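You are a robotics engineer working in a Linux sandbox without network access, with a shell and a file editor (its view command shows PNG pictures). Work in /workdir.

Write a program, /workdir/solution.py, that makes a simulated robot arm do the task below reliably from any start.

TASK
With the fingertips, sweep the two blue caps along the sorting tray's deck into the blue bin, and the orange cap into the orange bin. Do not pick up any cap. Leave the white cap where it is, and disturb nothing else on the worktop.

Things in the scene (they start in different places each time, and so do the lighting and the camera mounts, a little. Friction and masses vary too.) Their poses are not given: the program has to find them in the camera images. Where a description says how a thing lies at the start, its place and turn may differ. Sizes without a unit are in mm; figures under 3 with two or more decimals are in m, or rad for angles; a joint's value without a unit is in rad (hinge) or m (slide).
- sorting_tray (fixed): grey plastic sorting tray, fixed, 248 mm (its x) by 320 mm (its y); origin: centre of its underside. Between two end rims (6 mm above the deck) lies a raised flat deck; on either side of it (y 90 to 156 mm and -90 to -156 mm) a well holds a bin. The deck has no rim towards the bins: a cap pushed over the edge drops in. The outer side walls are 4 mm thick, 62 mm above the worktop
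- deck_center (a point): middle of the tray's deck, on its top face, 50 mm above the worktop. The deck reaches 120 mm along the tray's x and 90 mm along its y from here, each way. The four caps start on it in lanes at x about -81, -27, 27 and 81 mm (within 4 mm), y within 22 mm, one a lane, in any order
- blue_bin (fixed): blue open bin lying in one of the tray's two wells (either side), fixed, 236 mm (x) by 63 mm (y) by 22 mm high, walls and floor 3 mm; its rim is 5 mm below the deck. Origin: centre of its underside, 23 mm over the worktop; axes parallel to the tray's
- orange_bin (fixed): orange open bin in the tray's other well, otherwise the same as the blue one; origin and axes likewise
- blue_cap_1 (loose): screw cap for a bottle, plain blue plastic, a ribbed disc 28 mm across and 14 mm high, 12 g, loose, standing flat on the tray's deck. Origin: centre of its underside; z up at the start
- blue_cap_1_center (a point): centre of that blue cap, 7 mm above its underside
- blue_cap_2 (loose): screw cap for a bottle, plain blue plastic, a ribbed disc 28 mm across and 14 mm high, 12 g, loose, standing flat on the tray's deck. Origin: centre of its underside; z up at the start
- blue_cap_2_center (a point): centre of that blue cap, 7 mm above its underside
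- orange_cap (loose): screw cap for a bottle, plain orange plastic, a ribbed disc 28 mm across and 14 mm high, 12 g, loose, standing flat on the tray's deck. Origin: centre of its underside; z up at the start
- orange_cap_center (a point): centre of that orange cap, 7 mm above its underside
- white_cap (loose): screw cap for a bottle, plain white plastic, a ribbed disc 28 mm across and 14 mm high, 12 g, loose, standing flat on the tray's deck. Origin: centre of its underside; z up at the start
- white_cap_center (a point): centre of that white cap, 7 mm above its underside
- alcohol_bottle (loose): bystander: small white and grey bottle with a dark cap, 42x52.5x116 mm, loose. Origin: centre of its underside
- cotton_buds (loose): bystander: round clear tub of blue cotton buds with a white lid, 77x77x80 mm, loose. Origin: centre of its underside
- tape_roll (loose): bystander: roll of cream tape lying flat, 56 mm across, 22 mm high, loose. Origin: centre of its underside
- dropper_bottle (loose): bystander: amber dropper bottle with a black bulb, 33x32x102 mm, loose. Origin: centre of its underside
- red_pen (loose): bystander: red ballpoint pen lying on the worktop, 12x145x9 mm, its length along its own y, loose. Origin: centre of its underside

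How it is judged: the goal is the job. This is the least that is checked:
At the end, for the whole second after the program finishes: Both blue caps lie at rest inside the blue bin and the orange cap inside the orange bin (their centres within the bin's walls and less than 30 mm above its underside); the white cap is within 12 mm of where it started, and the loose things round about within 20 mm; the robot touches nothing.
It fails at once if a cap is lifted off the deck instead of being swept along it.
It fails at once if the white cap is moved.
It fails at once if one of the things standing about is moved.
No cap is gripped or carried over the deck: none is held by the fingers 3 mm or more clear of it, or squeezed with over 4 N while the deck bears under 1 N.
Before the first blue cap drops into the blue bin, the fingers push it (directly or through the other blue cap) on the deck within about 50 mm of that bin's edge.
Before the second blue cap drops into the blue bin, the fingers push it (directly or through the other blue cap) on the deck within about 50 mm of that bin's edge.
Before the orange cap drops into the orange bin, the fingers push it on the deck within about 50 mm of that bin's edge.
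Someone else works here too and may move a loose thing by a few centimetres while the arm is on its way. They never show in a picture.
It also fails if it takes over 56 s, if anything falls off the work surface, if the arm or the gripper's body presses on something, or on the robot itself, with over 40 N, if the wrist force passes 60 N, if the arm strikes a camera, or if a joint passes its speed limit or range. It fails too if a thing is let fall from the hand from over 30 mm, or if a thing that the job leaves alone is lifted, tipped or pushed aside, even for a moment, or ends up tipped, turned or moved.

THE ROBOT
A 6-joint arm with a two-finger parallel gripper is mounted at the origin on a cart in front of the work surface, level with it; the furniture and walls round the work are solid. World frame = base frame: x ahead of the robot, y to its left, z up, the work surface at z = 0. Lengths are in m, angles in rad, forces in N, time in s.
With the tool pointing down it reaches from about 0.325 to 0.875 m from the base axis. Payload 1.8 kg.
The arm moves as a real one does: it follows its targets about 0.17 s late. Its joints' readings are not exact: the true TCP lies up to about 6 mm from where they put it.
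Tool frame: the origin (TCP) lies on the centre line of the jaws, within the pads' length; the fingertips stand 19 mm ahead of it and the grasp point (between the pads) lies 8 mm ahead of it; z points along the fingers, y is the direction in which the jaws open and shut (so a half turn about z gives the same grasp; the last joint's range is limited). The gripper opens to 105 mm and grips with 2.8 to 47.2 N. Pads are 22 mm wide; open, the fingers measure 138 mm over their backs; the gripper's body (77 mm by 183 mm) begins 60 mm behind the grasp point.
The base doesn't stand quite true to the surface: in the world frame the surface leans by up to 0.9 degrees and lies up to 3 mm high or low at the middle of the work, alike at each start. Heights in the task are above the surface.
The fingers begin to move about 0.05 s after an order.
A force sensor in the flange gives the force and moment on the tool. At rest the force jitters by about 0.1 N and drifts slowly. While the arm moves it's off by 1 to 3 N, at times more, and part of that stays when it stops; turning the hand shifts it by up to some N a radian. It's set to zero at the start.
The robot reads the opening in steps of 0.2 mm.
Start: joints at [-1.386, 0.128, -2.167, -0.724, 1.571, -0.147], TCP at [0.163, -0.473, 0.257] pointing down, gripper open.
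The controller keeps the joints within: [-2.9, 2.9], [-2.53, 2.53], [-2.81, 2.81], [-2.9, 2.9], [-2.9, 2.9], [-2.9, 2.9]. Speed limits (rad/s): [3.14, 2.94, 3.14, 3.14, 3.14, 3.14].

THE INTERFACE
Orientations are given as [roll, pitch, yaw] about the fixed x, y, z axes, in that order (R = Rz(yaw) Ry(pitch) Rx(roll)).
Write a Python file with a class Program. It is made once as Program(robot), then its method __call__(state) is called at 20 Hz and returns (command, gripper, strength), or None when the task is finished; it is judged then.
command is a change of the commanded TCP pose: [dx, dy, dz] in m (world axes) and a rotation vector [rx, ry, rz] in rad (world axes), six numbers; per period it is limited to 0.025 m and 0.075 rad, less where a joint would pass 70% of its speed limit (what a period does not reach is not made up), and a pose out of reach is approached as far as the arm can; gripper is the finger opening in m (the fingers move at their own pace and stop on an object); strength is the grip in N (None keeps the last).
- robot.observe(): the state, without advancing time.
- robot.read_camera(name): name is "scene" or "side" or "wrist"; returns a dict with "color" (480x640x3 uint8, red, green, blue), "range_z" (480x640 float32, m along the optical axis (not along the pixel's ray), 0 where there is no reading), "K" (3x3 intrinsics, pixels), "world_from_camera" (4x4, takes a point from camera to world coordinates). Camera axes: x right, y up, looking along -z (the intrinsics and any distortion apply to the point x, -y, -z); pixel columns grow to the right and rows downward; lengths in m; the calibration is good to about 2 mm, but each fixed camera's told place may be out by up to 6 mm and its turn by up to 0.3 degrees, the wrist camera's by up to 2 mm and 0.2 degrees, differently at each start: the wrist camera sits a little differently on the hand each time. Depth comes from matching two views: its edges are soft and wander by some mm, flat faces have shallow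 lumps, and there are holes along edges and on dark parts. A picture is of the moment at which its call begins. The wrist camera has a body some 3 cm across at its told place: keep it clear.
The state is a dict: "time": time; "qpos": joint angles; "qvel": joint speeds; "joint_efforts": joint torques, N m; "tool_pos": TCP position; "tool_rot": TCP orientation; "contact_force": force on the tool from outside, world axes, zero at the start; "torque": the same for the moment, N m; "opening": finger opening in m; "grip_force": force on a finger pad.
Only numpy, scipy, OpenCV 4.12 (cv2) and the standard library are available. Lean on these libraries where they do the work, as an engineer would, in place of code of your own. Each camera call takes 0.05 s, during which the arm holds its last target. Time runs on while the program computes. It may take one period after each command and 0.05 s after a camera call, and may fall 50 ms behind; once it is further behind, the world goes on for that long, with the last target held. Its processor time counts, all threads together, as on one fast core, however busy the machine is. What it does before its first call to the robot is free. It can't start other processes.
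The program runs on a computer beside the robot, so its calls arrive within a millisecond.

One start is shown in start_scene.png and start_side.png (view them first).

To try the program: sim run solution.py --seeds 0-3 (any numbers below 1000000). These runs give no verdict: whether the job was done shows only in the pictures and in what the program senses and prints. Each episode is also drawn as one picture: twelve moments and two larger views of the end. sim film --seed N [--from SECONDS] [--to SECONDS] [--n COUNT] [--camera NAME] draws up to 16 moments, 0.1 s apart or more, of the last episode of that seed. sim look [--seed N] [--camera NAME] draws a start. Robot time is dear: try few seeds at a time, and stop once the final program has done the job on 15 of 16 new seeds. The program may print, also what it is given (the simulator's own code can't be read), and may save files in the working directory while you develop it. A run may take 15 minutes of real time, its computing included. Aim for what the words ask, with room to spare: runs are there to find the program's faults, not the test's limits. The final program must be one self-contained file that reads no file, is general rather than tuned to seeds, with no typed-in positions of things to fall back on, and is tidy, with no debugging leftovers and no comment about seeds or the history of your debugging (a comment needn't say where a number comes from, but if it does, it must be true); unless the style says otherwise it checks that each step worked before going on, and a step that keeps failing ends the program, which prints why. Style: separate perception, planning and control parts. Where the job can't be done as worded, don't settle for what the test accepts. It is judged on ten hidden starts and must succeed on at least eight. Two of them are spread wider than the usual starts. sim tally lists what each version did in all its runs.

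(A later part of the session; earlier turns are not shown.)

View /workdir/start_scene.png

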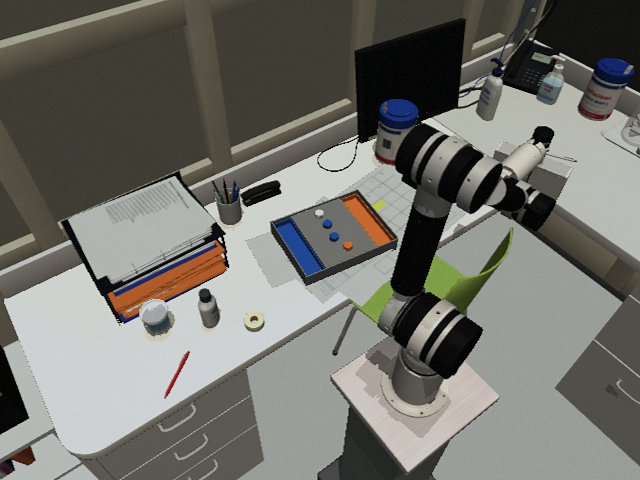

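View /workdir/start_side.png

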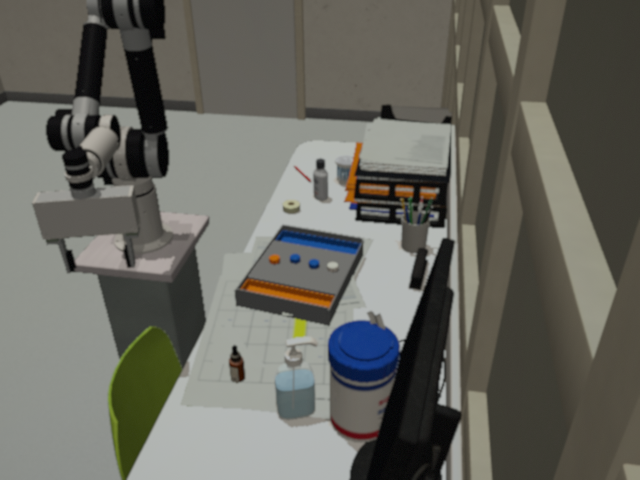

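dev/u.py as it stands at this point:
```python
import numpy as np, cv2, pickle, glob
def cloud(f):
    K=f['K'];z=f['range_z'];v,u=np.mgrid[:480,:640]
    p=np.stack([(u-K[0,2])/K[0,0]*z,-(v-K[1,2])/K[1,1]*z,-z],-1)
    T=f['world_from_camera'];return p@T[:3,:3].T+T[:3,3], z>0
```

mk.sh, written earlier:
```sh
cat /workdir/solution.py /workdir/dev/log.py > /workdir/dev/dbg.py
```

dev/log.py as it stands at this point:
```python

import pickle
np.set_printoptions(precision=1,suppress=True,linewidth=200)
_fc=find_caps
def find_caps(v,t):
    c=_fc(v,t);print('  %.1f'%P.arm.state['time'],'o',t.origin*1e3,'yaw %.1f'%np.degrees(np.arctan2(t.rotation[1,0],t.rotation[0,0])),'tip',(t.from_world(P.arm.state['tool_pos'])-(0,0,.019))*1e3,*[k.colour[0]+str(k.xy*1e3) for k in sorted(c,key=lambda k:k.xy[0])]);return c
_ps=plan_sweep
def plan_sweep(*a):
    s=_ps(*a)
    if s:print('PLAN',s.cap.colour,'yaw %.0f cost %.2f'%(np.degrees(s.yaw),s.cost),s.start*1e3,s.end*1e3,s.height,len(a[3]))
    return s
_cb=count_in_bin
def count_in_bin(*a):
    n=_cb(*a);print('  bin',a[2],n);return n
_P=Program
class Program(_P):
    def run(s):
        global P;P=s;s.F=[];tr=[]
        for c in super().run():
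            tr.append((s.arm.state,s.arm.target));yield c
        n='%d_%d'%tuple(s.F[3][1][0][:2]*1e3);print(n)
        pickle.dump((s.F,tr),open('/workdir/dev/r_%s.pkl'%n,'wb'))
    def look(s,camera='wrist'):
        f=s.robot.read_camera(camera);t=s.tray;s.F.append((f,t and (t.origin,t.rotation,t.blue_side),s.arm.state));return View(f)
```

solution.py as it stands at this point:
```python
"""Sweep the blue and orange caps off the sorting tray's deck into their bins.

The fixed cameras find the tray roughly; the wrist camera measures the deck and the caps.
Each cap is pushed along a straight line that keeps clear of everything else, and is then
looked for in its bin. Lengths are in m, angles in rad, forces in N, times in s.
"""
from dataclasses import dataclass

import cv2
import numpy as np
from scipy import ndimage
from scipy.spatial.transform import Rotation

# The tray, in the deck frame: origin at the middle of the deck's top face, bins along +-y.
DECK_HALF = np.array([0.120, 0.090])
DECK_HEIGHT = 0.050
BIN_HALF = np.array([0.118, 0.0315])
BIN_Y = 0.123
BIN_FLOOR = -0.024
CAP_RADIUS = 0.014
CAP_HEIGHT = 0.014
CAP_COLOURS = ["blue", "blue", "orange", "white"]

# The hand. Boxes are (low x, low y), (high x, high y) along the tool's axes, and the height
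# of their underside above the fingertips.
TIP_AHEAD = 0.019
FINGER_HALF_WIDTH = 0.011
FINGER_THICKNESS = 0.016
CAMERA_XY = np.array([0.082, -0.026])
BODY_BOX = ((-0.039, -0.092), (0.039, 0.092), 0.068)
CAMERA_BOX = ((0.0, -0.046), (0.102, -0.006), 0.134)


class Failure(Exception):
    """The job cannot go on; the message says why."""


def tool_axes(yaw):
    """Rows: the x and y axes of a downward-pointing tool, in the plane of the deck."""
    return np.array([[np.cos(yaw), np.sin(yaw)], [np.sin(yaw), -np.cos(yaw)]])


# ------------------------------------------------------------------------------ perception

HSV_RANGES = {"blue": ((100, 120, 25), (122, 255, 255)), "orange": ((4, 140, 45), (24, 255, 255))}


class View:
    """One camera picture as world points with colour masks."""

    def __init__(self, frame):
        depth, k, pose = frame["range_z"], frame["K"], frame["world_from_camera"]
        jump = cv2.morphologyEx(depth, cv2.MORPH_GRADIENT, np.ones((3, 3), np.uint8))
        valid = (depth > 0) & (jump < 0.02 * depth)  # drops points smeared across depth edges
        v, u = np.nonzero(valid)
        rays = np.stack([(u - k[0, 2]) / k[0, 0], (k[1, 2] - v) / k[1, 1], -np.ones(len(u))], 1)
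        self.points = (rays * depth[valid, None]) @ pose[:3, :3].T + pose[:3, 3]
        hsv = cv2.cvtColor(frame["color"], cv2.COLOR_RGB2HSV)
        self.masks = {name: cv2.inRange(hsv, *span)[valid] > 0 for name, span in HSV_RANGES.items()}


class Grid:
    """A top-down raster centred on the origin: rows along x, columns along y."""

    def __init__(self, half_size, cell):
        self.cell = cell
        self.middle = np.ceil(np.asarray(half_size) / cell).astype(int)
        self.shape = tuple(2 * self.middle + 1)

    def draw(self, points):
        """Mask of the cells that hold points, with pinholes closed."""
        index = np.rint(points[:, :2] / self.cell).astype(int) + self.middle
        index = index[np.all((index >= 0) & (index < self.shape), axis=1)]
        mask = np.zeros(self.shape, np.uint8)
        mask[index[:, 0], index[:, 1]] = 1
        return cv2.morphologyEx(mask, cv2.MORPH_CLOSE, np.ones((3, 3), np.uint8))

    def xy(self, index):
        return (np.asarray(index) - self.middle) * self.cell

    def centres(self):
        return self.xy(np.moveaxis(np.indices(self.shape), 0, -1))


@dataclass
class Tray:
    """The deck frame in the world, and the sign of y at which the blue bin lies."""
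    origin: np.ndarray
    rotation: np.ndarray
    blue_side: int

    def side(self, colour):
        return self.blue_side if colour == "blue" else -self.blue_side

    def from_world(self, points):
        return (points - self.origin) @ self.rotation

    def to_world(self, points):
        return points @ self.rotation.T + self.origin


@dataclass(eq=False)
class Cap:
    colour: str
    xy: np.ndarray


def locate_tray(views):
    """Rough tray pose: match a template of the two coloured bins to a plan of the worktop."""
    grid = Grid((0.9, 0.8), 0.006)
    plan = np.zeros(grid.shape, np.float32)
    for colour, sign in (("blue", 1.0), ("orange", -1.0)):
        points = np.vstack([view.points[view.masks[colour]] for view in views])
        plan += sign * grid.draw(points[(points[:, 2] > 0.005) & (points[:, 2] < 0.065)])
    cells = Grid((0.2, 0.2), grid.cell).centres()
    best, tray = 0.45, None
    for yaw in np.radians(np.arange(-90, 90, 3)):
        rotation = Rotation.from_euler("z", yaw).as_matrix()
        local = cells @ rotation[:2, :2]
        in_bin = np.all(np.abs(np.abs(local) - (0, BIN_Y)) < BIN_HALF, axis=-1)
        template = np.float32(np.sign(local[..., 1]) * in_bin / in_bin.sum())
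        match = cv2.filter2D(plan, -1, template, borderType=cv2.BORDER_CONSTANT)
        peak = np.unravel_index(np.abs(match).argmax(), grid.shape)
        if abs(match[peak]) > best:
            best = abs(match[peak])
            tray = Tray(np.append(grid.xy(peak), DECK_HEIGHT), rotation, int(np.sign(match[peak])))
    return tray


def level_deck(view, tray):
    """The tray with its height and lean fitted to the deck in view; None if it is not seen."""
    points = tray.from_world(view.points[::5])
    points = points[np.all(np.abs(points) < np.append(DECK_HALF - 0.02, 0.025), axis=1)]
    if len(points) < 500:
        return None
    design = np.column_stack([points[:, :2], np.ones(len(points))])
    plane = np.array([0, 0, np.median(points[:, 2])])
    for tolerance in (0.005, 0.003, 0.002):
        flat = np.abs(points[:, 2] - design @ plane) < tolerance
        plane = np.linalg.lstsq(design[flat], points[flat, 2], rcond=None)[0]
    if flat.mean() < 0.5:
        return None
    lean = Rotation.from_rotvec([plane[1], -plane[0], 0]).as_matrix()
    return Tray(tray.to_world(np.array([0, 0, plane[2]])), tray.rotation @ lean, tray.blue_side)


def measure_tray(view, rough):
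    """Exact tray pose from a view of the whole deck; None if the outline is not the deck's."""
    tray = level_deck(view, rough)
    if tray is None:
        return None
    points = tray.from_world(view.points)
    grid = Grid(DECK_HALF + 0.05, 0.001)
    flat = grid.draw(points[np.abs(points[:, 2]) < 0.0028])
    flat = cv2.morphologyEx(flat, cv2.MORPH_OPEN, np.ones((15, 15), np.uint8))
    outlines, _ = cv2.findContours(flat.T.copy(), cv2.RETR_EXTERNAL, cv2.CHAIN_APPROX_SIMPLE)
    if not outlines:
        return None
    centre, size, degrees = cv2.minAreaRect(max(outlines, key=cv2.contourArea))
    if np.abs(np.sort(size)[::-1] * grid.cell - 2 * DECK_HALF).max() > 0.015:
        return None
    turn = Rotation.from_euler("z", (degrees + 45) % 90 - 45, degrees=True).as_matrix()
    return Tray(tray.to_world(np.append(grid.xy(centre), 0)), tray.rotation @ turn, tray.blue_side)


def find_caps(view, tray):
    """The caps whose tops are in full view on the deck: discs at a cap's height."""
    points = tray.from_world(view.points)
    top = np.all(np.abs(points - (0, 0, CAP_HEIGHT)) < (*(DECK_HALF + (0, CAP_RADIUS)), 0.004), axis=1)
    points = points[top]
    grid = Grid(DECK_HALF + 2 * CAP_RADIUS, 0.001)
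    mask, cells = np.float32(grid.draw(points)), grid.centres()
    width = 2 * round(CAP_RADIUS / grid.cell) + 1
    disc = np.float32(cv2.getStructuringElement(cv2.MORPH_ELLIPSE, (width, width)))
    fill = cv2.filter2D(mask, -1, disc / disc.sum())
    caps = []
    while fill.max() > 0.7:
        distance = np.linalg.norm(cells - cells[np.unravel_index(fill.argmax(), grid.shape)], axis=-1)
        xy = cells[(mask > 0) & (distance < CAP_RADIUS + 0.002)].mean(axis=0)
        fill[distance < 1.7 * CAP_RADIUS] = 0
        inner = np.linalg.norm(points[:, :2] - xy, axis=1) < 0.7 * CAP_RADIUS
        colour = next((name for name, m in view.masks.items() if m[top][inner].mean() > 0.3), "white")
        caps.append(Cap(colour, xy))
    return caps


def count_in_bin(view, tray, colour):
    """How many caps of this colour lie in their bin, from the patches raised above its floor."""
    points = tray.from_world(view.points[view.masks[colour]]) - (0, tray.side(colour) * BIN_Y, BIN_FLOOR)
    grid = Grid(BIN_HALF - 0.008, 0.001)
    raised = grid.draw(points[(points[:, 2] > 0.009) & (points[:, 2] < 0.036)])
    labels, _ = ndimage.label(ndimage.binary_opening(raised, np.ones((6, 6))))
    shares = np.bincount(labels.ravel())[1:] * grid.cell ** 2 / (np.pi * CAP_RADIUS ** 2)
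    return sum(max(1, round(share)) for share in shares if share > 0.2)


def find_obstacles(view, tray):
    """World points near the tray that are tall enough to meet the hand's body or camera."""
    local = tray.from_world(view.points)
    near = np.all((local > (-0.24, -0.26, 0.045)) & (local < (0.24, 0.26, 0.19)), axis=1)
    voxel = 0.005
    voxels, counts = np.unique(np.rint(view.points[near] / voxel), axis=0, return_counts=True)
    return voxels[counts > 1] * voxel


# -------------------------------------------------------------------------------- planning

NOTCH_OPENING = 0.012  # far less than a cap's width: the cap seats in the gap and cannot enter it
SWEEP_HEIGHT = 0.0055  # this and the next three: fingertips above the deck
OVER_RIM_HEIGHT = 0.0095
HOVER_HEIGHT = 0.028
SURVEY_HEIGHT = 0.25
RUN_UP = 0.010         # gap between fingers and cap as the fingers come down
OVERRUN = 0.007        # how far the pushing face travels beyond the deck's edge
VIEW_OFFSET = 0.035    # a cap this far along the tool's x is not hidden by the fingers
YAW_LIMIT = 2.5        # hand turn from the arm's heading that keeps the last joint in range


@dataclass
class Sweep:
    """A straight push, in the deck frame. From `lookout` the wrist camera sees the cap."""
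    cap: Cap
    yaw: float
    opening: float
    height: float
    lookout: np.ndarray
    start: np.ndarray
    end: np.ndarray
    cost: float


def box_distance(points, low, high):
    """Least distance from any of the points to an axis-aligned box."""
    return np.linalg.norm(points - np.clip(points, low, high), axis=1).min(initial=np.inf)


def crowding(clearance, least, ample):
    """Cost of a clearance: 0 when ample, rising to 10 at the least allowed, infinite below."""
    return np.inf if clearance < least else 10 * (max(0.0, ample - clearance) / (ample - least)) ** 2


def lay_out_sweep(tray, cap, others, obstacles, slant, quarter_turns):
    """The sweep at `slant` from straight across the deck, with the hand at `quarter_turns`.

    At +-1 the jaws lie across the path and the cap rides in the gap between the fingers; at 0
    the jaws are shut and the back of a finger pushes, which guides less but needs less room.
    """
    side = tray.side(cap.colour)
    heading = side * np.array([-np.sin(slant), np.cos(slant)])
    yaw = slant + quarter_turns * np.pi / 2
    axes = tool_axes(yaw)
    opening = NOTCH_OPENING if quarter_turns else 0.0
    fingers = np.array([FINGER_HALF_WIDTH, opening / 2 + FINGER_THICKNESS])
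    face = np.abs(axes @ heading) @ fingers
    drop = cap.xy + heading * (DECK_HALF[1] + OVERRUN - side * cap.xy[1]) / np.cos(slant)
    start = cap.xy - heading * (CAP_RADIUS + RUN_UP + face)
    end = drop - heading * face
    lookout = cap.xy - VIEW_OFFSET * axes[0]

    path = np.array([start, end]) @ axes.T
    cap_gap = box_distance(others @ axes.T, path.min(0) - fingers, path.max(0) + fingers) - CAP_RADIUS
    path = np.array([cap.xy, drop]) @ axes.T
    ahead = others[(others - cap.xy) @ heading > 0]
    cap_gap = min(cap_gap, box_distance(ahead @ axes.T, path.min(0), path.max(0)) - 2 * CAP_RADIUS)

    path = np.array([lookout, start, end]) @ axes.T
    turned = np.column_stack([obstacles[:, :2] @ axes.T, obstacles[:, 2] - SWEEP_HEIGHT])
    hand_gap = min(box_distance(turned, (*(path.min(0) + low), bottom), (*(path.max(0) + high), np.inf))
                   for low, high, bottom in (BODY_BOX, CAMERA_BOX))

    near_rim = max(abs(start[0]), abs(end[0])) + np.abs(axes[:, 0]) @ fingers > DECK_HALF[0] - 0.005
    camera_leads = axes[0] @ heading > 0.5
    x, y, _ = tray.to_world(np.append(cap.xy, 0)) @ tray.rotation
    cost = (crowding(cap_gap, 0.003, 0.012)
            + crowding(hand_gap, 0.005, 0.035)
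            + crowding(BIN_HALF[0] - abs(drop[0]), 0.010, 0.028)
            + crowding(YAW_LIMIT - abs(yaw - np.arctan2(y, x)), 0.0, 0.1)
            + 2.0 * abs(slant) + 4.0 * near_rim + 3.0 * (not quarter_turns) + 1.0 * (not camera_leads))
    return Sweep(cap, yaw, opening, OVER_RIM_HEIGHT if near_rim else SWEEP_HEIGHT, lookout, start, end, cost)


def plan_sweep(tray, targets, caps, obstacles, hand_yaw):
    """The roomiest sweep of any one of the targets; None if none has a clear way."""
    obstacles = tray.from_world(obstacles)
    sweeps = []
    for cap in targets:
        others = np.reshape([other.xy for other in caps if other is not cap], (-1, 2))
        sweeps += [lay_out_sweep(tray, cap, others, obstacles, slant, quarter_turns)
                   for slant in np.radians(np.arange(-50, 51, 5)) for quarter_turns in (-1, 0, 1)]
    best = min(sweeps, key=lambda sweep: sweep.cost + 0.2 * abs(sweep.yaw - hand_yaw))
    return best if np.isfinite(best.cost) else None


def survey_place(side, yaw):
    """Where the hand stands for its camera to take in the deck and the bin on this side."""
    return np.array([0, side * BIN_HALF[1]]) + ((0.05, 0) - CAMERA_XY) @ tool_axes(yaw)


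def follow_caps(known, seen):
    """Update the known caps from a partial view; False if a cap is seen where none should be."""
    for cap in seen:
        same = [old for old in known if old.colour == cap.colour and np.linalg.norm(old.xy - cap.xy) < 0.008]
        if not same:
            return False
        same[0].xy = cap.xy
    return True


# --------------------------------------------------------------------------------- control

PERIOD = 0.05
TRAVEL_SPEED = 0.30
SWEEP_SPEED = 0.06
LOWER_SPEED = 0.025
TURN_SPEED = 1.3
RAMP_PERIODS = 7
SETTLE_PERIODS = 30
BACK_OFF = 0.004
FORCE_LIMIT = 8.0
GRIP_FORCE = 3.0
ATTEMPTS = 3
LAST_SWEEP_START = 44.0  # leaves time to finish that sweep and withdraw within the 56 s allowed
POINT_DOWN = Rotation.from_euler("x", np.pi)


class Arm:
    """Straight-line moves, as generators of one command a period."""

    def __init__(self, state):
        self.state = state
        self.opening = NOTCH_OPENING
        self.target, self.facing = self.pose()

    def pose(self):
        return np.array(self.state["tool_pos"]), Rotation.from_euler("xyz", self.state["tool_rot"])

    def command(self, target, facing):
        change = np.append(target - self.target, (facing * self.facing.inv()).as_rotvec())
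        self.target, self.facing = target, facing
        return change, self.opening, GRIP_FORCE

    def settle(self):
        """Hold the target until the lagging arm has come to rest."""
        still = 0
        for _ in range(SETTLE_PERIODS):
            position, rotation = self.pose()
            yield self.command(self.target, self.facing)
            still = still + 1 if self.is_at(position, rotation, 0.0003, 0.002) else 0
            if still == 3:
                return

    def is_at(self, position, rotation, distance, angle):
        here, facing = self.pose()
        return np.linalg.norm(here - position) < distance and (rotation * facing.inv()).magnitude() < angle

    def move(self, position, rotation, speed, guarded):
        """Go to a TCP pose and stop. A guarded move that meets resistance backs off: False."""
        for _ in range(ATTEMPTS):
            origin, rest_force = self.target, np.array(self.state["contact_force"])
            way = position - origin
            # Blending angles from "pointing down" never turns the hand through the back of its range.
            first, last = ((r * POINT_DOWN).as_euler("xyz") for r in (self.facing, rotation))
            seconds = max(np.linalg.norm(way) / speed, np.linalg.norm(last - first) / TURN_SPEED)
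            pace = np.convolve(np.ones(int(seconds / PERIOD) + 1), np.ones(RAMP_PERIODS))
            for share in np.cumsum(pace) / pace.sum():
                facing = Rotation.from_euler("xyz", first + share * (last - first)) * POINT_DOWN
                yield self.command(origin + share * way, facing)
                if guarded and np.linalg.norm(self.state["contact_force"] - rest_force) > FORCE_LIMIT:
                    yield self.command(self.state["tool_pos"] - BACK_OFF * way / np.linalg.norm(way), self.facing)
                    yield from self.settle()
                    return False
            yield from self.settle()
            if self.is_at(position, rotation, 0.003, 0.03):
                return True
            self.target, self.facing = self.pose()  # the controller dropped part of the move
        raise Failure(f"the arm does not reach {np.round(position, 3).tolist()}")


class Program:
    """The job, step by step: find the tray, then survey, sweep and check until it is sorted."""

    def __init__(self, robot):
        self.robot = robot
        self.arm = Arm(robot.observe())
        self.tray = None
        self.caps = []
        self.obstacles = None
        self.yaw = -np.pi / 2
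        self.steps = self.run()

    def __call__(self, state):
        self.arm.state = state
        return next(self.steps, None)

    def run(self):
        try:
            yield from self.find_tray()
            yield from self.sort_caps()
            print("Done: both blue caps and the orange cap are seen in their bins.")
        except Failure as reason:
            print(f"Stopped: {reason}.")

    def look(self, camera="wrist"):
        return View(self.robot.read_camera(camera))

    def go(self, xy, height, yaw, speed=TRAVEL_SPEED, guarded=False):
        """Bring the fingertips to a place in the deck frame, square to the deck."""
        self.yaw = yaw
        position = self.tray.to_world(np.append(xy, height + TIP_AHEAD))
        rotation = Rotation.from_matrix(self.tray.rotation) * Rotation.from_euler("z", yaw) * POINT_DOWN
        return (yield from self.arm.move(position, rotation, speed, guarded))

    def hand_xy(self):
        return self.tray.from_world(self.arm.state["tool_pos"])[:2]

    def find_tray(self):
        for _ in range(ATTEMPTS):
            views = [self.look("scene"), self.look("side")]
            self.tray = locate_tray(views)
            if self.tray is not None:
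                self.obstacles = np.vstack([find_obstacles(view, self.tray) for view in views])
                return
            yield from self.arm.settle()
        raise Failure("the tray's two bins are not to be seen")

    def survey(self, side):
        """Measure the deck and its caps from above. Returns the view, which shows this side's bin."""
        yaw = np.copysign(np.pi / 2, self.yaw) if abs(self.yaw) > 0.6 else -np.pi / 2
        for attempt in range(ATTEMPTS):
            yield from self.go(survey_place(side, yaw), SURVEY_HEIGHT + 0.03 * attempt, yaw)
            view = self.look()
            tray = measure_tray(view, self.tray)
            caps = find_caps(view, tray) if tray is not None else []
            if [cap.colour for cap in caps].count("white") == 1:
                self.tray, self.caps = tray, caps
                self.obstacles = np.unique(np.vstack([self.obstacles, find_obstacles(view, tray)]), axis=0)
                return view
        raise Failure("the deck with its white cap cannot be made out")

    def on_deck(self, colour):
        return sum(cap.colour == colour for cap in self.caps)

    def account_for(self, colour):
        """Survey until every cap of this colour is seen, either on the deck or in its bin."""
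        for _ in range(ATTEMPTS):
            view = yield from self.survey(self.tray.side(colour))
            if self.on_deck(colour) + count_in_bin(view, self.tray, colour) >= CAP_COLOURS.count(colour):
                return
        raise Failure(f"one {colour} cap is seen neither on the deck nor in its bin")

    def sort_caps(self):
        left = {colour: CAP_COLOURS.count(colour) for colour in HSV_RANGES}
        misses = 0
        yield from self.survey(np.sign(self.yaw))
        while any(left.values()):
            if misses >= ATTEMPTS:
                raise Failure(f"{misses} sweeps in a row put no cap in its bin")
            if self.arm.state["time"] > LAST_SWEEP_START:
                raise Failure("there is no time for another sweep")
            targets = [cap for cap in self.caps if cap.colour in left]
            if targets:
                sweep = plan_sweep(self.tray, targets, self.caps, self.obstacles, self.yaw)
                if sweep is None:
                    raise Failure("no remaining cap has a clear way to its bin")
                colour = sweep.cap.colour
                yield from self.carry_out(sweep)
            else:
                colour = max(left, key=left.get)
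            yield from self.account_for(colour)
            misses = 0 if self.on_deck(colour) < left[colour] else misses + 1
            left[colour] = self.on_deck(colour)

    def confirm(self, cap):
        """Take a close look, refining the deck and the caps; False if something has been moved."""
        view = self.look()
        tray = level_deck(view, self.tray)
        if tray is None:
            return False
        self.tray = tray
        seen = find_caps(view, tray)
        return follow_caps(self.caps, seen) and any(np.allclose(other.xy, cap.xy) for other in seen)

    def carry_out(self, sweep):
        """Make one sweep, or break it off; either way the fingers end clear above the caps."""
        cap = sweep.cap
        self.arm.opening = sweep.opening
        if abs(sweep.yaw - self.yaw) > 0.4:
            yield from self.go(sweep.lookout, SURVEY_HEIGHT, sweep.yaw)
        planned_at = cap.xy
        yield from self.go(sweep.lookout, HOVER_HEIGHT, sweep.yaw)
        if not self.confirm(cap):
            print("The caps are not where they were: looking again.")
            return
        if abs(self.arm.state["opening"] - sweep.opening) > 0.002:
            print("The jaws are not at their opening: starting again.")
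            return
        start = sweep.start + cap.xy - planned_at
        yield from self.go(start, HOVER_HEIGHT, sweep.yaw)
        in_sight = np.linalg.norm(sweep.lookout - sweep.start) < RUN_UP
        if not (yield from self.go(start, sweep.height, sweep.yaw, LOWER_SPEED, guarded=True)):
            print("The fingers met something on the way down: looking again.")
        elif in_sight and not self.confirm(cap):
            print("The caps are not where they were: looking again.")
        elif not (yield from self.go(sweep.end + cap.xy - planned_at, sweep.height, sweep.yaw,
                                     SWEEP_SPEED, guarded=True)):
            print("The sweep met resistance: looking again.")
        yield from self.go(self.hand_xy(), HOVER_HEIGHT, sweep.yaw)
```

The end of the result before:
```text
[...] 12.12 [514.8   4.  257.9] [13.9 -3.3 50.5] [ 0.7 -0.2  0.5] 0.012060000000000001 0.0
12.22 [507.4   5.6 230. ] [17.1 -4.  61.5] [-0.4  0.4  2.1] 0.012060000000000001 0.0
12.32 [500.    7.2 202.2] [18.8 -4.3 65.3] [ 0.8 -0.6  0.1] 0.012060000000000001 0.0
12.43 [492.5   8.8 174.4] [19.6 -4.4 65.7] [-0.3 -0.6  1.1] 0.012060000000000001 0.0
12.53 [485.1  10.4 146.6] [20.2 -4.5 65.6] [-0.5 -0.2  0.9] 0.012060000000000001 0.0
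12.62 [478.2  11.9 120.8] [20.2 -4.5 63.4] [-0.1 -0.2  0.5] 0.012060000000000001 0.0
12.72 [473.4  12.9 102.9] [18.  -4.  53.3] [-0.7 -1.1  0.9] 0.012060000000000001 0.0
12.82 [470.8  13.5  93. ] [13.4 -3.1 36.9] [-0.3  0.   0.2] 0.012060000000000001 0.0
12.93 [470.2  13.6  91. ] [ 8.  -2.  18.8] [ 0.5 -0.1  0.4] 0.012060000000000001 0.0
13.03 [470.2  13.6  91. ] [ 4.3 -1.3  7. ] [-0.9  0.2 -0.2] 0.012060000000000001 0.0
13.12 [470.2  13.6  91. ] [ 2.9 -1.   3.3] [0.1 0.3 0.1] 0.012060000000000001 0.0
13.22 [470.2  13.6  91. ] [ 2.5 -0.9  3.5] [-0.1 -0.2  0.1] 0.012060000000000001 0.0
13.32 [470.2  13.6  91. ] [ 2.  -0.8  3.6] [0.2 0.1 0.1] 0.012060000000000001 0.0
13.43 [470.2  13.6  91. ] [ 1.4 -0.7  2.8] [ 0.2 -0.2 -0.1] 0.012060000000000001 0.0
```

```bash
cd /workdir/dev; cat > d.py <<'E'
import sys;sys.path.append('..')
from solution import *
from u import *
np.set_printoptions(precision=1,suppress=True)
rows=[]
for fn in sorted(glob.glob('r_*')):
    F,tr=pickle.load(open(fn,'rb'));print(fn);a=[];b=[]
    for f,t,st in F[2:]:
        T=Tray(*t);v=View(f)
        q=(v.points-st['tool_pos'])@Rotation.from_euler('xyz',st['tool_rot']).as_matrix()*1e3
        if st['tool_pos'][2]<.2:continue
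        k=(abs(q[:,2]-5)<11)&(abs(q[:,0]-11)<5)&(abs(q[:,1])<30)
        pc=np.percentile(q[k,1],[2,10,90,98]);print(k.sum(),pc,(pc[0]+pc[3])/2,(pc[1]+pc[2])/2,np.median(q[k,0]))
        T=level_deck(v,T)
        p,m=cloud(f);h=T.from_world(p)[...,2]
        a.append(f['color'][:400,100:540,::-1]);b.append(cv2.applyColorMap(np.clip((h+.028)/.04*255,0,255).astype('u1'),cv2.COLORMAP_JET)[:400,100:540])
    i=[1,2,-2,-1];rows+=[np.hstack([a[j] for j in i]),np.hstack([b[j] for j in i])]
cv2.imwrite('o.png',np.vstack(rows))
E
python3 d.py
```

View /workdir/dev/o.png

```text
r_514_-218.pkl
1065 [-19.9 -18.3  15.9  17.6] -1.1768808305831673 -1.184029030218098 9.955977558683594
884 [-19.6 -18.3  16.   17.7] -0.9452885264427238 -1.1494211690743636 9.857653623666184
1001 [-19.6 -17.9  16.2  17.9] -0.8466403667454525 -0.8894420661725224 9.937285904941419
995 [-20.1 -18.7  16.1  17.5] -1.2694177661610038 -1.2999157340073477 9.928698534187516
991 [-19.9 -18.2  15.5  17.3] -1.3454187742903994 -1.3469363154137728 9.968643044504265
r_552_12.pkl
1037 [-21.5 -19.6  14.4  16.1] -2.7087614009272016 -2.566831848408885 10.017485303104898
937 [-21.7 -20.3  14.7  16.1] -2.8024400348192415 -2.8151940921047123 10.035935207432365
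1116 [-21.9 -20.1  14.1  16.2] -2.8078545922372324 -2.983858855285865 9.986473290662222
938 [-21.7 -19.9  15.1  16.4] -2.650704272388655 -2.4033368103447152 10.027572963887335
```

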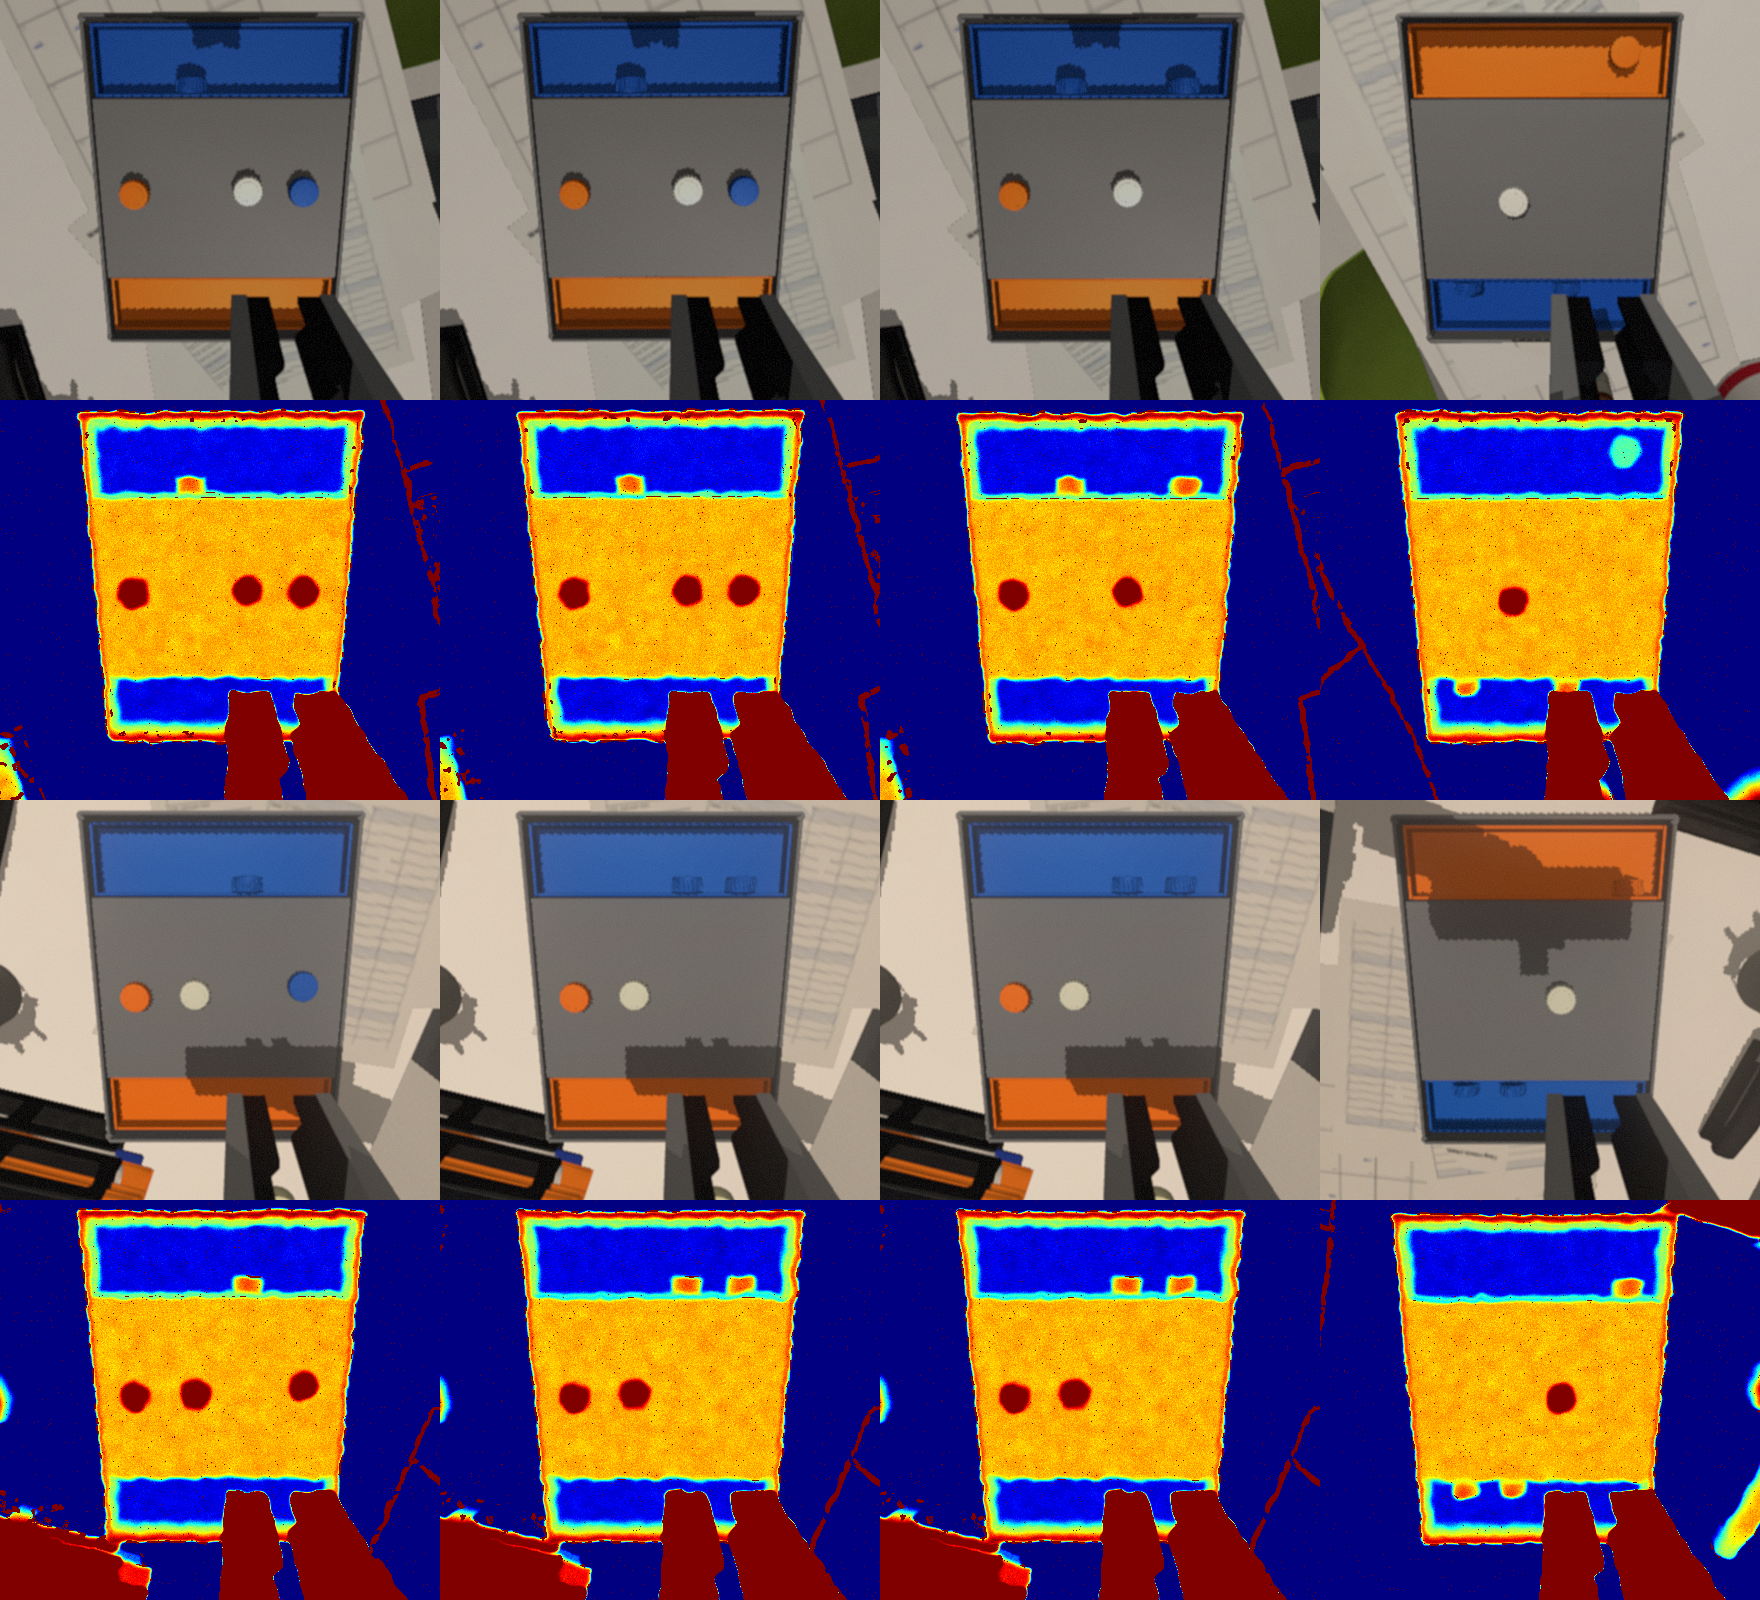

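```bash
cd /workdir; python3 - <<'E'
s=open('solution.py').read()
def r(a,b):
    global s
    assert s.count(a)==1,a
    s=s.replace(a,b)
r('''    flat = grid.draw(points[np.abs(points[:, 2]) < 0.0028])
''','''    grey = ~(view.masks["blue"] | view.masks["orange"])
    flat = grid.draw(points[grey & (np.abs(points[:, 2]) < 0.0028)])
''')
r('np.ones((6, 6))','np.ones((5, 5))');r('share > 0.2)','share > 0.12)')
r('''def level_deck(''','''def camera_skew(view, position, rotation):
    """How far along the tool's y the wrist camera misplaces things, judged by the fingertips."""
    points = rotation.inv().apply(view.points - position)
    tips = points[np.all(np.abs(points - (FINGER_HALF_WIDTH, 0, 0.005)) < (0.005, 0.03, 0.011), axis=1)]
    return np.percentile(tips[:, 1], [5, 95]).mean() if len(tips) > 300 else None


def level_deck(''')
r('''        return View(self.robot.read_camera(camera))
''','''        view = View(self.robot.read_camera("wrist"))
        position, rotation = self.arm.pose()
        skew = camera_skew(view, position, rotation)
        if skew is not None and abs(skew) < 0.005:
            self.skews.append(skew)
        view.points -= rotation.apply([0, np.median(self.skews or [0.0]), 0])
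        return view
''')
r('''def look(self, camera="wrist"):
''','''def look(self):
        """A wrist view, shifted so that the fingertips appear where they are."""
''')
r('[self.look("scene"), self.look("side")]','[View(self.robot.read_camera(name)) for name in ("scene", "side")]')
r('''        self.caps = []
        self.obs''','''        self.caps = []
        self.skews = []
        self.obs''')
r('''            if still == 3:
''','''            if still >= 3 and self.is_at(self.target, self.facing, 0.003, 0.02):
''')
r('self.is_at(position, rotation, 0.003, 0.03)','self.is_at(position, rotation, 0.004, 0.03)')
r('SWEEP_HEIGHT = 0.0055 ','SWEEP_HEIGHT = 0.005  ');r('0.0095','0.009');r('= 44.0','= 42.0')
r('''        yield from self.go(start, HOVER_HEIGHT, sweep.yaw)
        in_sight = np.linalg.norm(sweep.lookout - sweep.start) < RUN_UP
''','''        in_sight = np.linalg.norm(sweep.lookout - sweep.start) < RUN_UP
        if np.linalg.norm(start - sweep.lookout) > 0.003:
            yield from self.go(start, HOVER_HEIGHT, sweep.yaw)
''')
r('''        start = sweep.start + cap.xy - planned_at
''','''        start, end = np.array([sweep.start, sweep.end]) + cap.xy - planned_at
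''')
r('''self.go(sweep.end + cap.xy - planned_at, sweep.height, sweep.yaw,
                                     SWEEP_SPEED''','self.go(end, sweep.height, sweep.yaw, SWEEP_SPEED')
open('solution.py','w').write(s)
s=open('dev/log.py').read()
s=s[:s.index('_cb=')]+'''
_cb=count_in_bin
def count_in_bin(v,t,c):
    n=_cb(v,t,c)
    p=t.from_world(v.points)-(0,t.side(c)*BIN_Y,BIN_FLOOR);p=p[(p[:,2]>.009)&(p[:,2]<.04)];g=Grid(BIN_HALF-.008,.001)
    L,k=ndimage.label(ndimage.binary_opening(g.draw(p),np.ones((5,5))));o=[]
    for i in range(1,k+1):
        xy=g.centres()[L==i].mean(0);z=p[np.linalg.norm(p[:,:2]-xy,axis=1)<.006,2]
        o.append('(x%.0f y%.0f top%.0f A%d)'%(xy[0]*1e3,123+t.side(c)*xy[1]*1e3,np.median(z)*1e3,(L==i).sum()))
    print('  bin',c,n,*o);return n
class Rec:
    def __init__(s,r):s.r=r;s.F=[]
    def read_camera(s,n):
        f=s.r.read_camera(n);t=P.tray;s.F.append((f,t and (t.origin,t.rotation,t.blue_side),P.arm.state));return f
_P=Program
class Program(_P):
    def run(s):
        global P;P=s;s.robot=Rec(s.robot);tr=[]
        for c in super().run():
            tr.append((s.arm.state,s.arm.target));yield c
        n='%d_%d'%tuple(s.tray.origin[:2]*1e3);print(n,'skews',np.array(s.skews)*1e3,'grip max %.2f'%max(t[0]['grip_force'] for t in tr))
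        pickle.dump((s.robot.F,tr),open('/workdir/dev/r_%s.pkl'%n,'wb'))
'''
open('dev/log.py','w').write(s)
E
rm dev/r_*; sh dev/mk.sh; (cat dev/dbg.py; echo "SWEEP_SPEED=0.14;OVERRUN=0.012")>dev/e1.py;(cat dev/dbg.py; echo "SWEEP_SPEED=0.10;OVERRUN=0.012")>dev/e2.py; sim run dev/e1.py --seeds 4-5; sim run dev/e2.py --seeds 6-7
```

```text
seed 4: ran (37.24 s, 0.19 s of it while the program computed)
  peaks (forces smoothed over 0.04 s; joint_speed as a share of its limit): {'wrist_N': 2.3, 'joint_speed': 0.41}
  printed:
      2.7 o [ 491.2 -134.4   40.5] yaw -2.3 tip [-33.7   7.3 260.4] w[-77.7  16.7] b[-24.3   4.6] b[24.2  8.7] o[77.8  6. ]
    PLAN blue yaw -90 cost 0.00 [24.2 43.7] [ 24.2 -91. ] 0.005 0
      4.4 o [ 491.2 -134.4   40.9] yaw -2.3 tip [24.3 43.  28.9] w[-77.5  17.1] b[-25.1   3.8] b[22.6  7.3] o[76.7  4.9]
      5.9 o [ 491.2 -134.4   41. ] yaw -2.3 tip [23.2 43.2  6. ] b[-25.1   3.8] b[22.8  7.3] o[76.4  4.9]
      10.3 o [ 491.7 -133.9   40.6] yaw -2.3 tip [-26.6  -1.1 251.1] w[-78.7  17.3] b[-25.3   4.1] o[77.8  4.6]
      bin blue 1 (x28 y137 top14 A502)
    PLAN blue yaw -90 cost 0.00 [-25.3  39.1] [-25.3 -91. ] 0.005 0
      12.2 o [ 491.7 -133.9   41.1] yaw -2.3 tip [-25.   38.6  28.5] w[-78.9  16.5] b[-26.3   3.4] o[75.7  4.8]
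      13.7 o [ 491.7 -133.9   41.2] yaw -2.3 tip [-26.   38.6   5.9] w[-79.   16.3] b[-26.    3.3] o[75.7  4.5]
      18.0 o [ 491.4 -134.1   40.5] yaw -1.9 tip [-25.7  -0.2 251.4] w[-78.4  17.3] o[78.3  5.3]
      bin blue 2 (x-29 y137 top14 A503) (x27 y137 top14 A514)
    PLAN orange yaw 90 cost 0.00 [ 78.3 -29.7] [78.3 91. ] 0.005 0
      22.9 o [ 491.4 -134.1   41.1] yaw -1.9 tip [ 79.1 -30.6  29.7] o[77.   6.5]
      24.4 o [ 491.4 -134.1   41.2] yaw -1.9 tip [ 77.2 -28.9   5.9] o[77.1  6.5]
    The sweep met resistance: looking again.
      28.4 o [ 490.7 -133.9   40.4] yaw -2.3 tip [ 26.5  -0.4 251. ] w[-77.3  18. ] o[76.4 32.4]
      bin orange 0
    PLAN orange yaw 90 cost 0.00 [76.4 -2.6] [76.4 91. ] 0.005 0
      30.3 o [ 490.7 -133.9   41.1] yaw -2.3 tip [76.5 -3.1 28.4] w[-75.7  17.9] o[76.7 33.1]
      31.8 o [ 490.7 -133.9   41.2] yaw -2.3 tip [77.2 -2.3  6.2] o[76.3 32.9]
      35.9 o [ 490.5 -134.5   40.4] yaw -2.0 tip [ 26.2   0.3 251.4] w[-77.3  19.4]
      bin orange 1 (x81 y137 top14 A560)
    Done: both blue caps and the orange cap are seen in their bins.
    490_-134 skews [-1.5 -1.6 -1.7 -1.5 -1.6 -1.6 -1.7 -1.5 -1.5 -1.7 -1.4 -1.8 -1.4] grip max 2.97
seed 5: ran (32.1 s, 0.4 s of it while the program computed)
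  peaks (forces smoothed over 0.04 s; joint_speed as a share of its limit): {'wrist_N': 1.47, 'joint_speed': 0.42}
  printed:
      3.1 o [500.7   9.1  41.9] yaw -7.2 tip [-25.5   0.3 259.3] w[-76.5  15.4] b[-26.    5.6] o[25.  14.9] b[ 84.8 -14.4]
    PLAN orange yaw -90 cost 0.00 [25.  49.9] [ 25. -91.] 0.005 839
      4.9 o [500.7   9.1  43.2] yaw -7.2 tip [25.1 49.2 28. ] w[-74.9  15.5] b[-26.9   5.4] o[25.  14.3] b[ 83.4 -14.4]
      6.4 o [500.7   9.1  43.3] yaw -7.3 tip [25.8 49.2  6.2] b[-27.1   5.2] o[25. 14.] b[ 83.1 -14.3]
      10.8 o [501.6   8.5  41.9] yaw -7.3 tip [-26.8   0.  251.9] w[-78.   15.4] b[-27.1   6.9] b[ 83.5 -13.8]
      bin orange 1 (x23 y137 top14 A536)
    PLAN blue yaw 90 cost 0.00 [-27.1 -28.1] [-27.1  91. ] 0.005 885
      16.2 o [501.6   8.5  43.4] yaw -7.2 tip [-27.  -28.5  27.5] w[-78.   19.7] b[-28.5  10. ]
      18.6 o [501.6   8.5  43.6] yaw -7.2 tip [-28.6 -25.1   5.8] w[-78.3  19.5] b[-28.4  10.2]
      22.9 o [500.7   9.1  41.9] yaw -7.2 tip [ 27.1  -1.1 252.2] w[-77.   19.1] b[ 84.  -10.3]
      bin blue 1 (x-24 y137 top14 A540)
    PLAN blue yaw 95 cost 0.17 [ 87.1 -45.1] [75.2 91. ] 0.005 885
      24.8 o [500.7   9.1  43.4] yaw -7.2 tip [ 87.2 -45.6  27.5] b[ 83.3 -10.3]
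      26.4 o [500.7   9.1  43.5] yaw -7.2 tip [ 86.9 -45.9   6.1] b[ 83.5 -10.1]
      30.7 o [501.8   9.5  41.9] yaw -7.2 tip [ 24.9  -0.9 252.3] w[-78.5  19.6]
      bin blue 2 (x-25 y137 top14 A504) (x78 y136 top14 A529)
    Done: both blue caps and the orange cap are seen in their bins.
    501_9 skews [-0.9 -0.8 -1.  -0.8 -0.7 -0.9 -1.1 -0.9 -0.9 -0.7] grip max 0.23
seed 4 drawn, picture: /workdir/pics/film_17_4.png
seed 5 drawn, picture: /workdir/pics/film_17_5.png
2 run
seed 6: ran (31.37 s, 0.28 s of it while the program computed)
  peaks (forces smoothed over 0.04 s; joint_speed as a share of its limit): {'wrist_N': 1.4, 'joint_speed': 0.42}
  printed:
      2.8 o [ 498.2 -147.1   42.2] yaw -3.8 tip [-16.7   8.3 258.8] b[-76.4  14.7] w[-28.7  14.5] b[ 24.3 -13.2] o[ 81.5 -18.9]
    PLAN orange yaw -90 cost 0.00 [81.5 16.1] [ 81.5 -91. ] 0.005 0
      4.5 o [ 498.2 -147.1   43. ] yaw -3.8 tip [81.5 15.5 28.3] w[-26.9  14.5] b[ 23.5 -15.4] o[ 80.4 -19.3]
      6.0 o [ 498.2 -147.1   43.1] yaw -3.8 tip [80.8 15.5  6. ] b[ 23.4 -15.7] o[ 80.4 -19.4]
      10.4 o [ 498.2 -146.6   42.3] yaw -3.8 tip [-26.   -0.6 251.5] b[-77.3  14. ] w[-28.5  14.6] b[ 24.  -14.9]
      bin orange 1 (x80 y115 top28 A257)
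    PLAN blue yaw 90 cost 0.00 [-77.3 -21. ] [-77.3  91. ] 0.005 0
      15.8 o [ 498.2 -146.6   43.5] yaw -3.8 tip [-77.3 -21.5  27.4] b[-77.8  14.6] w[-30.2  15.4] b[ 22.8 -14. ]
      17.2 o [ 498.3 -146.6   43.6] yaw -3.8 tip [-78.  -20.7   5.7] b[-77.6  14.4] w[-30.  15.]
      21.9 o [ 497.1 -147.9   42.2] yaw -4.1 tip [ 27.3   0.5 252.3] w[-28.9  15.9] b[ 24.6 -13.1]
      bin blue 1 (x-77 y113 top28 A270)
    PLAN blue yaw 90 cost 0.00 [ 24.6 -48.1] [24.6 91. ] 0.005 0
      23.8 o [ 497.1 -147.9   43.4] yaw -4.1 tip [ 24.9 -48.5  28. ] w[-28.6  16.3] b[ 24.6 -13. ]
      25.3 o [ 497.1 -147.9   43.6] yaw -4.1 tip [ 24.7 -48.7   5.9] w[-28.2  16.2] b[ 24.3 -13. ]
      29.9 o [ 498.6 -148.5   42.1] yaw -4.1 tip [ 24.7   0.1 251.8] w[-31.   16.4]
      bin blue 2 (x-79 y113 top27 A272) (x22 y113 top27 A230)
    Done: both blue caps and the orange cap are seen in their bins.
    498_-148 skews [-0.9 -0.9 -0.9 -0.7 -0.7 -0.9 -0.7 -0.9 -0.7 -0.9] grip max 0.19
seed 7: ran (32.06 s, 0.16 s of it while the program computed)
  peaks (forces smoothed over 0.04 s; joint_speed as a share of its limit): {'wrist_N': 1.33, 'joint_speed': 0.42}
  printed:
      3.0 o [542.6 -65.4  43.4] yaw -9.0 tip [-31.5   3.6 257.5] o[-81.2   0.3] b[-24.7   4.9] b[24.6  5.7] w[80.1 -2. ]
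    PLAN blue yaw -90 cost 0.00 [24.6 40.7] [ 24.6 -91. ] 0.005 69
      4.6 o [542.6 -65.4  43.6] yaw -9.0 tip [24.7 40.  29.1] b[-24.7   4.2] b[24.1  3.4] w[80. -3.]
      6.2 o [542.6 -65.4  43.7] yaw -9.0 tip [24.4 39.5  6.1] b[-24.6   4.2] b[24.1  3.4] w[79.9 -2.9]
      10.9 o [543.3 -64.5  43.4] yaw -9.0 tip [-26.4  -1.3 251.1] o[-81.6  -0.8] b[-24.4   4.3] w[79.8 -2.6]
      bin blue 1 (x19 y133 top14 A538)
    PLAN blue yaw -90 cost 0.00 [-24.4  39.3] [-24.4 -91. ] 0.005 91
      12.9 o [543.3 -64.5  43.8] yaw -9.0 tip [-24.1  38.7  28.8] o[-81.9  -1.8] b[-25.1   3.1] w[79.1 -3.9]
      14.4 o [543.3 -64.5  43.8] yaw -9.0 tip [-25.   38.4   5.9] o[-81.8  -2. ] b[-25.4   3.3] w[79.4 -3.9]
      19.1 o [544.1 -64.6  43.4] yaw -9.3 tip [-26.5  -0.4 251.2] o[-82.5  -0.9] w[79.8 -2.7]
      bin blue 2 (x-26 y112 top28 A258) (x19 y134 top14 A557)
    PLAN orange yaw 90 cost 0.00 [-82.5 -35.9] [-82.5  91. ] 0.005 105
      24.5 o [544.1 -64.6  44. ] yaw -9.3 tip [-82.4 -36.6  28.3] o[-82.9  -0.5]
      26.0 o [544.1 -64.6  44.1] yaw -9.3 tip [-82.8 -36.    5.9] o[-83.   -0.5]
      30.6 o [542.8 -66.4  43.3] yaw -9.3 tip [ 27.1   1.4 250.9] w[81.4 -0.7]
      bin orange 1 (x-82 y109 top27 A291)
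    Done: both blue caps and the orange cap are seen in their bins.
    542_-66 skews [-2.3 -2.2 -1.9 -2.2 -2.3 -2.1 -2.1 -2.3 -2.1 -2.1] grip max 0.03
seed 6 drawn, picture: /workdir/pics/film_19_6.png
seed 7 drawn, picture: /workdir/pics/film_19_7.png
2 run
```

```bash
cd /workdir/dev; python3 -c "
from u import *
np.set_printoptions(precision=1,suppress=True)
F,tr=pickle.load(open(glob.glob('r_490*')[0],'rb'))
for s,t in tr:
  if 24.4<s['time']<25.6 or 31.9<s['time']<33.5:print('%.2f'%s['time'],s['tool_pos']*1e3,s['contact_force'],s['opening'],round(s['grip_force'],3))
"; cd ..; sim film --seed 4 --from 32.0 --to 33.5 --n 16 --camera wrist
```

```text
24.44 [ 567.8 -165.9   64.7] [6.6 3.1 0.3] 0.012060000000000001 0.0
24.54 [ 567.8 -165.9   64.7] [6.7 3.4 0.4] 0.012060000000000001 0.0
24.59 [ 567.8 -166.1   64.8] [6.9 3.1 0.3] 0.012060000000000001 0.0
24.64 [ 567.9 -165.8   64.8] [6.7 3.1 0.2] 0.012060000000000001 0.0
24.69 [ 567.9 -164.6   64.7] [7.2 3.4 0.1] 0.012060000000000001 0.0
24.74 [ 567.6 -162.5   64.2] [ 6.9  2.7 -0.4] 0.012060000000000001 0.0
24.79 [ 567.5 -159.6   63.7] [7.2 2.5 0.6] 0.012060000000000001 0.0
24.84 [ 567.4 -155.8   63.2] [6.9 2.3 0.2] 0.012060000000000001 0.0
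24.89 [ 567.4 -151.    62.6] [6.7 2.4 0.1] 0.012060000000000001 0.013
24.94 [ 567.3 -145.4   61.8] [ 6.8  1.9 -0.2] 0.012060000000000001 0.026
24.99 [ 567.2 -139.4   61.2] [ 4.9 -5.7  5.4] 0.012060000000000001 2.97
25.04 [ 567.6 -133.1   61.4] [ 7.3  1.9 -0.3] 0.012060000000000001 0.034
25.09 [ 567.6 -129.3   61.5] [ 7.2  5.4 -0.1] 0.012060000000000001 0.0
25.14 [ 567.8 -130.    61.9] [ 6.7  4.5 -0.1] 0.012060000000000001 0.0
25.19 [ 567.5 -132.    62. ] [ 7.1  3.4 -0.1] 0.012060000000000001 0.0
25.24 [ 567.  -134.6   62.1] [6.8 3.2 0.2] 0.012060000000000001 0.0
25.29 [ 566.5 -136.8   62.2] [7.  3.1 0.2] 0.012060000000000001 0.0
25.34 [ 566.1 -138.6   62.2] [ 6.8  3.  -0.6] 0.012060000000000001 0.0
25.39 [ 565.8 -139.9   62.2] [ 6.5  3.2 -0.2] 0.012060000000000001 0.0
25.44 [ 565.6 -140.9   62.2] [ 6.9  3.  -0.3] 0.012060000000000001 0.0
25.49 [ 565.5 -141.5   62.2] [ 6.5  3.2 -0.2] 0.012060000000000001 0.0
25.54 [ 565.9 -142.2   62.6] [ 7.1  2.9 -0. ] 0.012060000000000001 0.0
25.59 [ 566.5 -142.8   63.1] [ 7.1  3.6 -0. ] 0.012060000000000001 0.0
31.94 [ 568.  -139.7   65.4] [6.9 3.  0.1] 0.012060000000000001 0.0
31.99 [ 568.  -139.6   65.5] [6.9 2.3 0.3] 0.012060000000000001 0.0
32.04 [ 568.2 -139.2   65.5] [6.8 2.5 0.2] 0.012060000000000001 0.0
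32.09 [ 568.6 -138.3   65.6] [6.4 2.6 0.3] 0.012060000000000001 0.0
32.14 [ 569.1 -136.6   65.8] [ 6.5  2.9 -0.7] 0.012060000000000001 0.0
32.19 [ 570.  -134.2   66.1] [ 7.   2.5 -0.3] 0.012060000000000001 0.0
32.24 [ 570.2 -130.5   65.9] [ 7.   2.5 -0. ] 0.012060000000000001 0.0
32.29 [ 569.8 -125.6   65. ] [ 6.9  2.2 -0.2] 0.012060000000000001 0.028
32.34 [ 569.2 -119.8   64.1] [7.8 2.9 0.4] 0.012060000000000001 0.018
32.39 [ 568.8 -113.4   63.2] [ 7.1  2.4 -0.2] 0.012060000000000001 0.017
32.44 [ 568.5 -106.7   62.5] [ 6.6  2.9 -0.6] 0.012060000000000001 0.018
32.49 [ 568.5 -100.    62.3] [ 6.2  2.3 -0.8] 0.012060000000000001 0.022
32.54 [568.8 -93.4  62.7] [6.3 2.4 0. ] 0.012060000000000001 0.013
32.59 [569.2 -86.8  63.6] [5.8 2.7 0.2] 0.012060000000000001 0.013
32.64 [569.8 -80.2  64.5] [6.3 2.6 0.2] 0.012060000000000001 0.013
32.69 [570.2 -73.8  65.3] [ 6.5  2.9 -0.1] 0.012060000000000001 0.012
32.74 [570.6 -67.6  65.9] [7.5 3.3 0.5] 0.012060000000000001 0.014
32.79 [570.9 -62.1  66.2] [6.6 3.7 0.6] 0.012060000000000001 0.0
32.84 [571.  -57.3  66.4] [6.3 3.1 0.1] 0.012060000000000001 0.0
32.89 [571.1 -53.5  66.5] [ 6.7  3.  -0.3] 0.012060000000000001 0.0
32.94 [571.2 -50.5  66.6] [ 6.5  2.2 -0.3] 0.012060000000000001 0.0
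32.99 [571.3 -48.6  66.6] [ 6.7  3.2 -0.1] 0.012060000000000001 0.0
33.04 [571.3 -47.3  66.6] [ 7.1  2.8 -0.2] 0.012060000000000001 0.0
33.09 [571.4 -46.8  66.7] [6.6 2.7 0.1] 0.012060000000000001 0.0
33.14 [571.4 -46.6  66.7] [7.  2.6 0. ] 0.012060000000000001 0.0
33.19 [571.4 -46.5  66.7] [ 6.8  2.8 -0.3] 0.012060000000000001 0.0
33.24 [571.4 -46.5  66.7] [ 7.   2.8 -0.1] 0.012060000000000001 0.0
33.29 [571.4 -46.5  66.7] [6.9 2.6 0. ] 0.012060000000000001 0.0
33.34 [571.4 -46.5  66.9] [ 6.8  2.9 -0. ] 0.012060000000000001 0.0
33.39 [571.7 -46.5  67.8] [ 6.8  2.3 -1. ] 0.012060000000000001 0.0
33.44 [572.4 -46.7  70. ] [ 6.9  2.6 -0. ] 0.012060000000000001 0.0
33.49 [572.5 -46.7  72.5] [ 6.2  3.3 -0.9] 0.012060000000000001 0.0
picture: /workdir/pics/part_0_4.png
```

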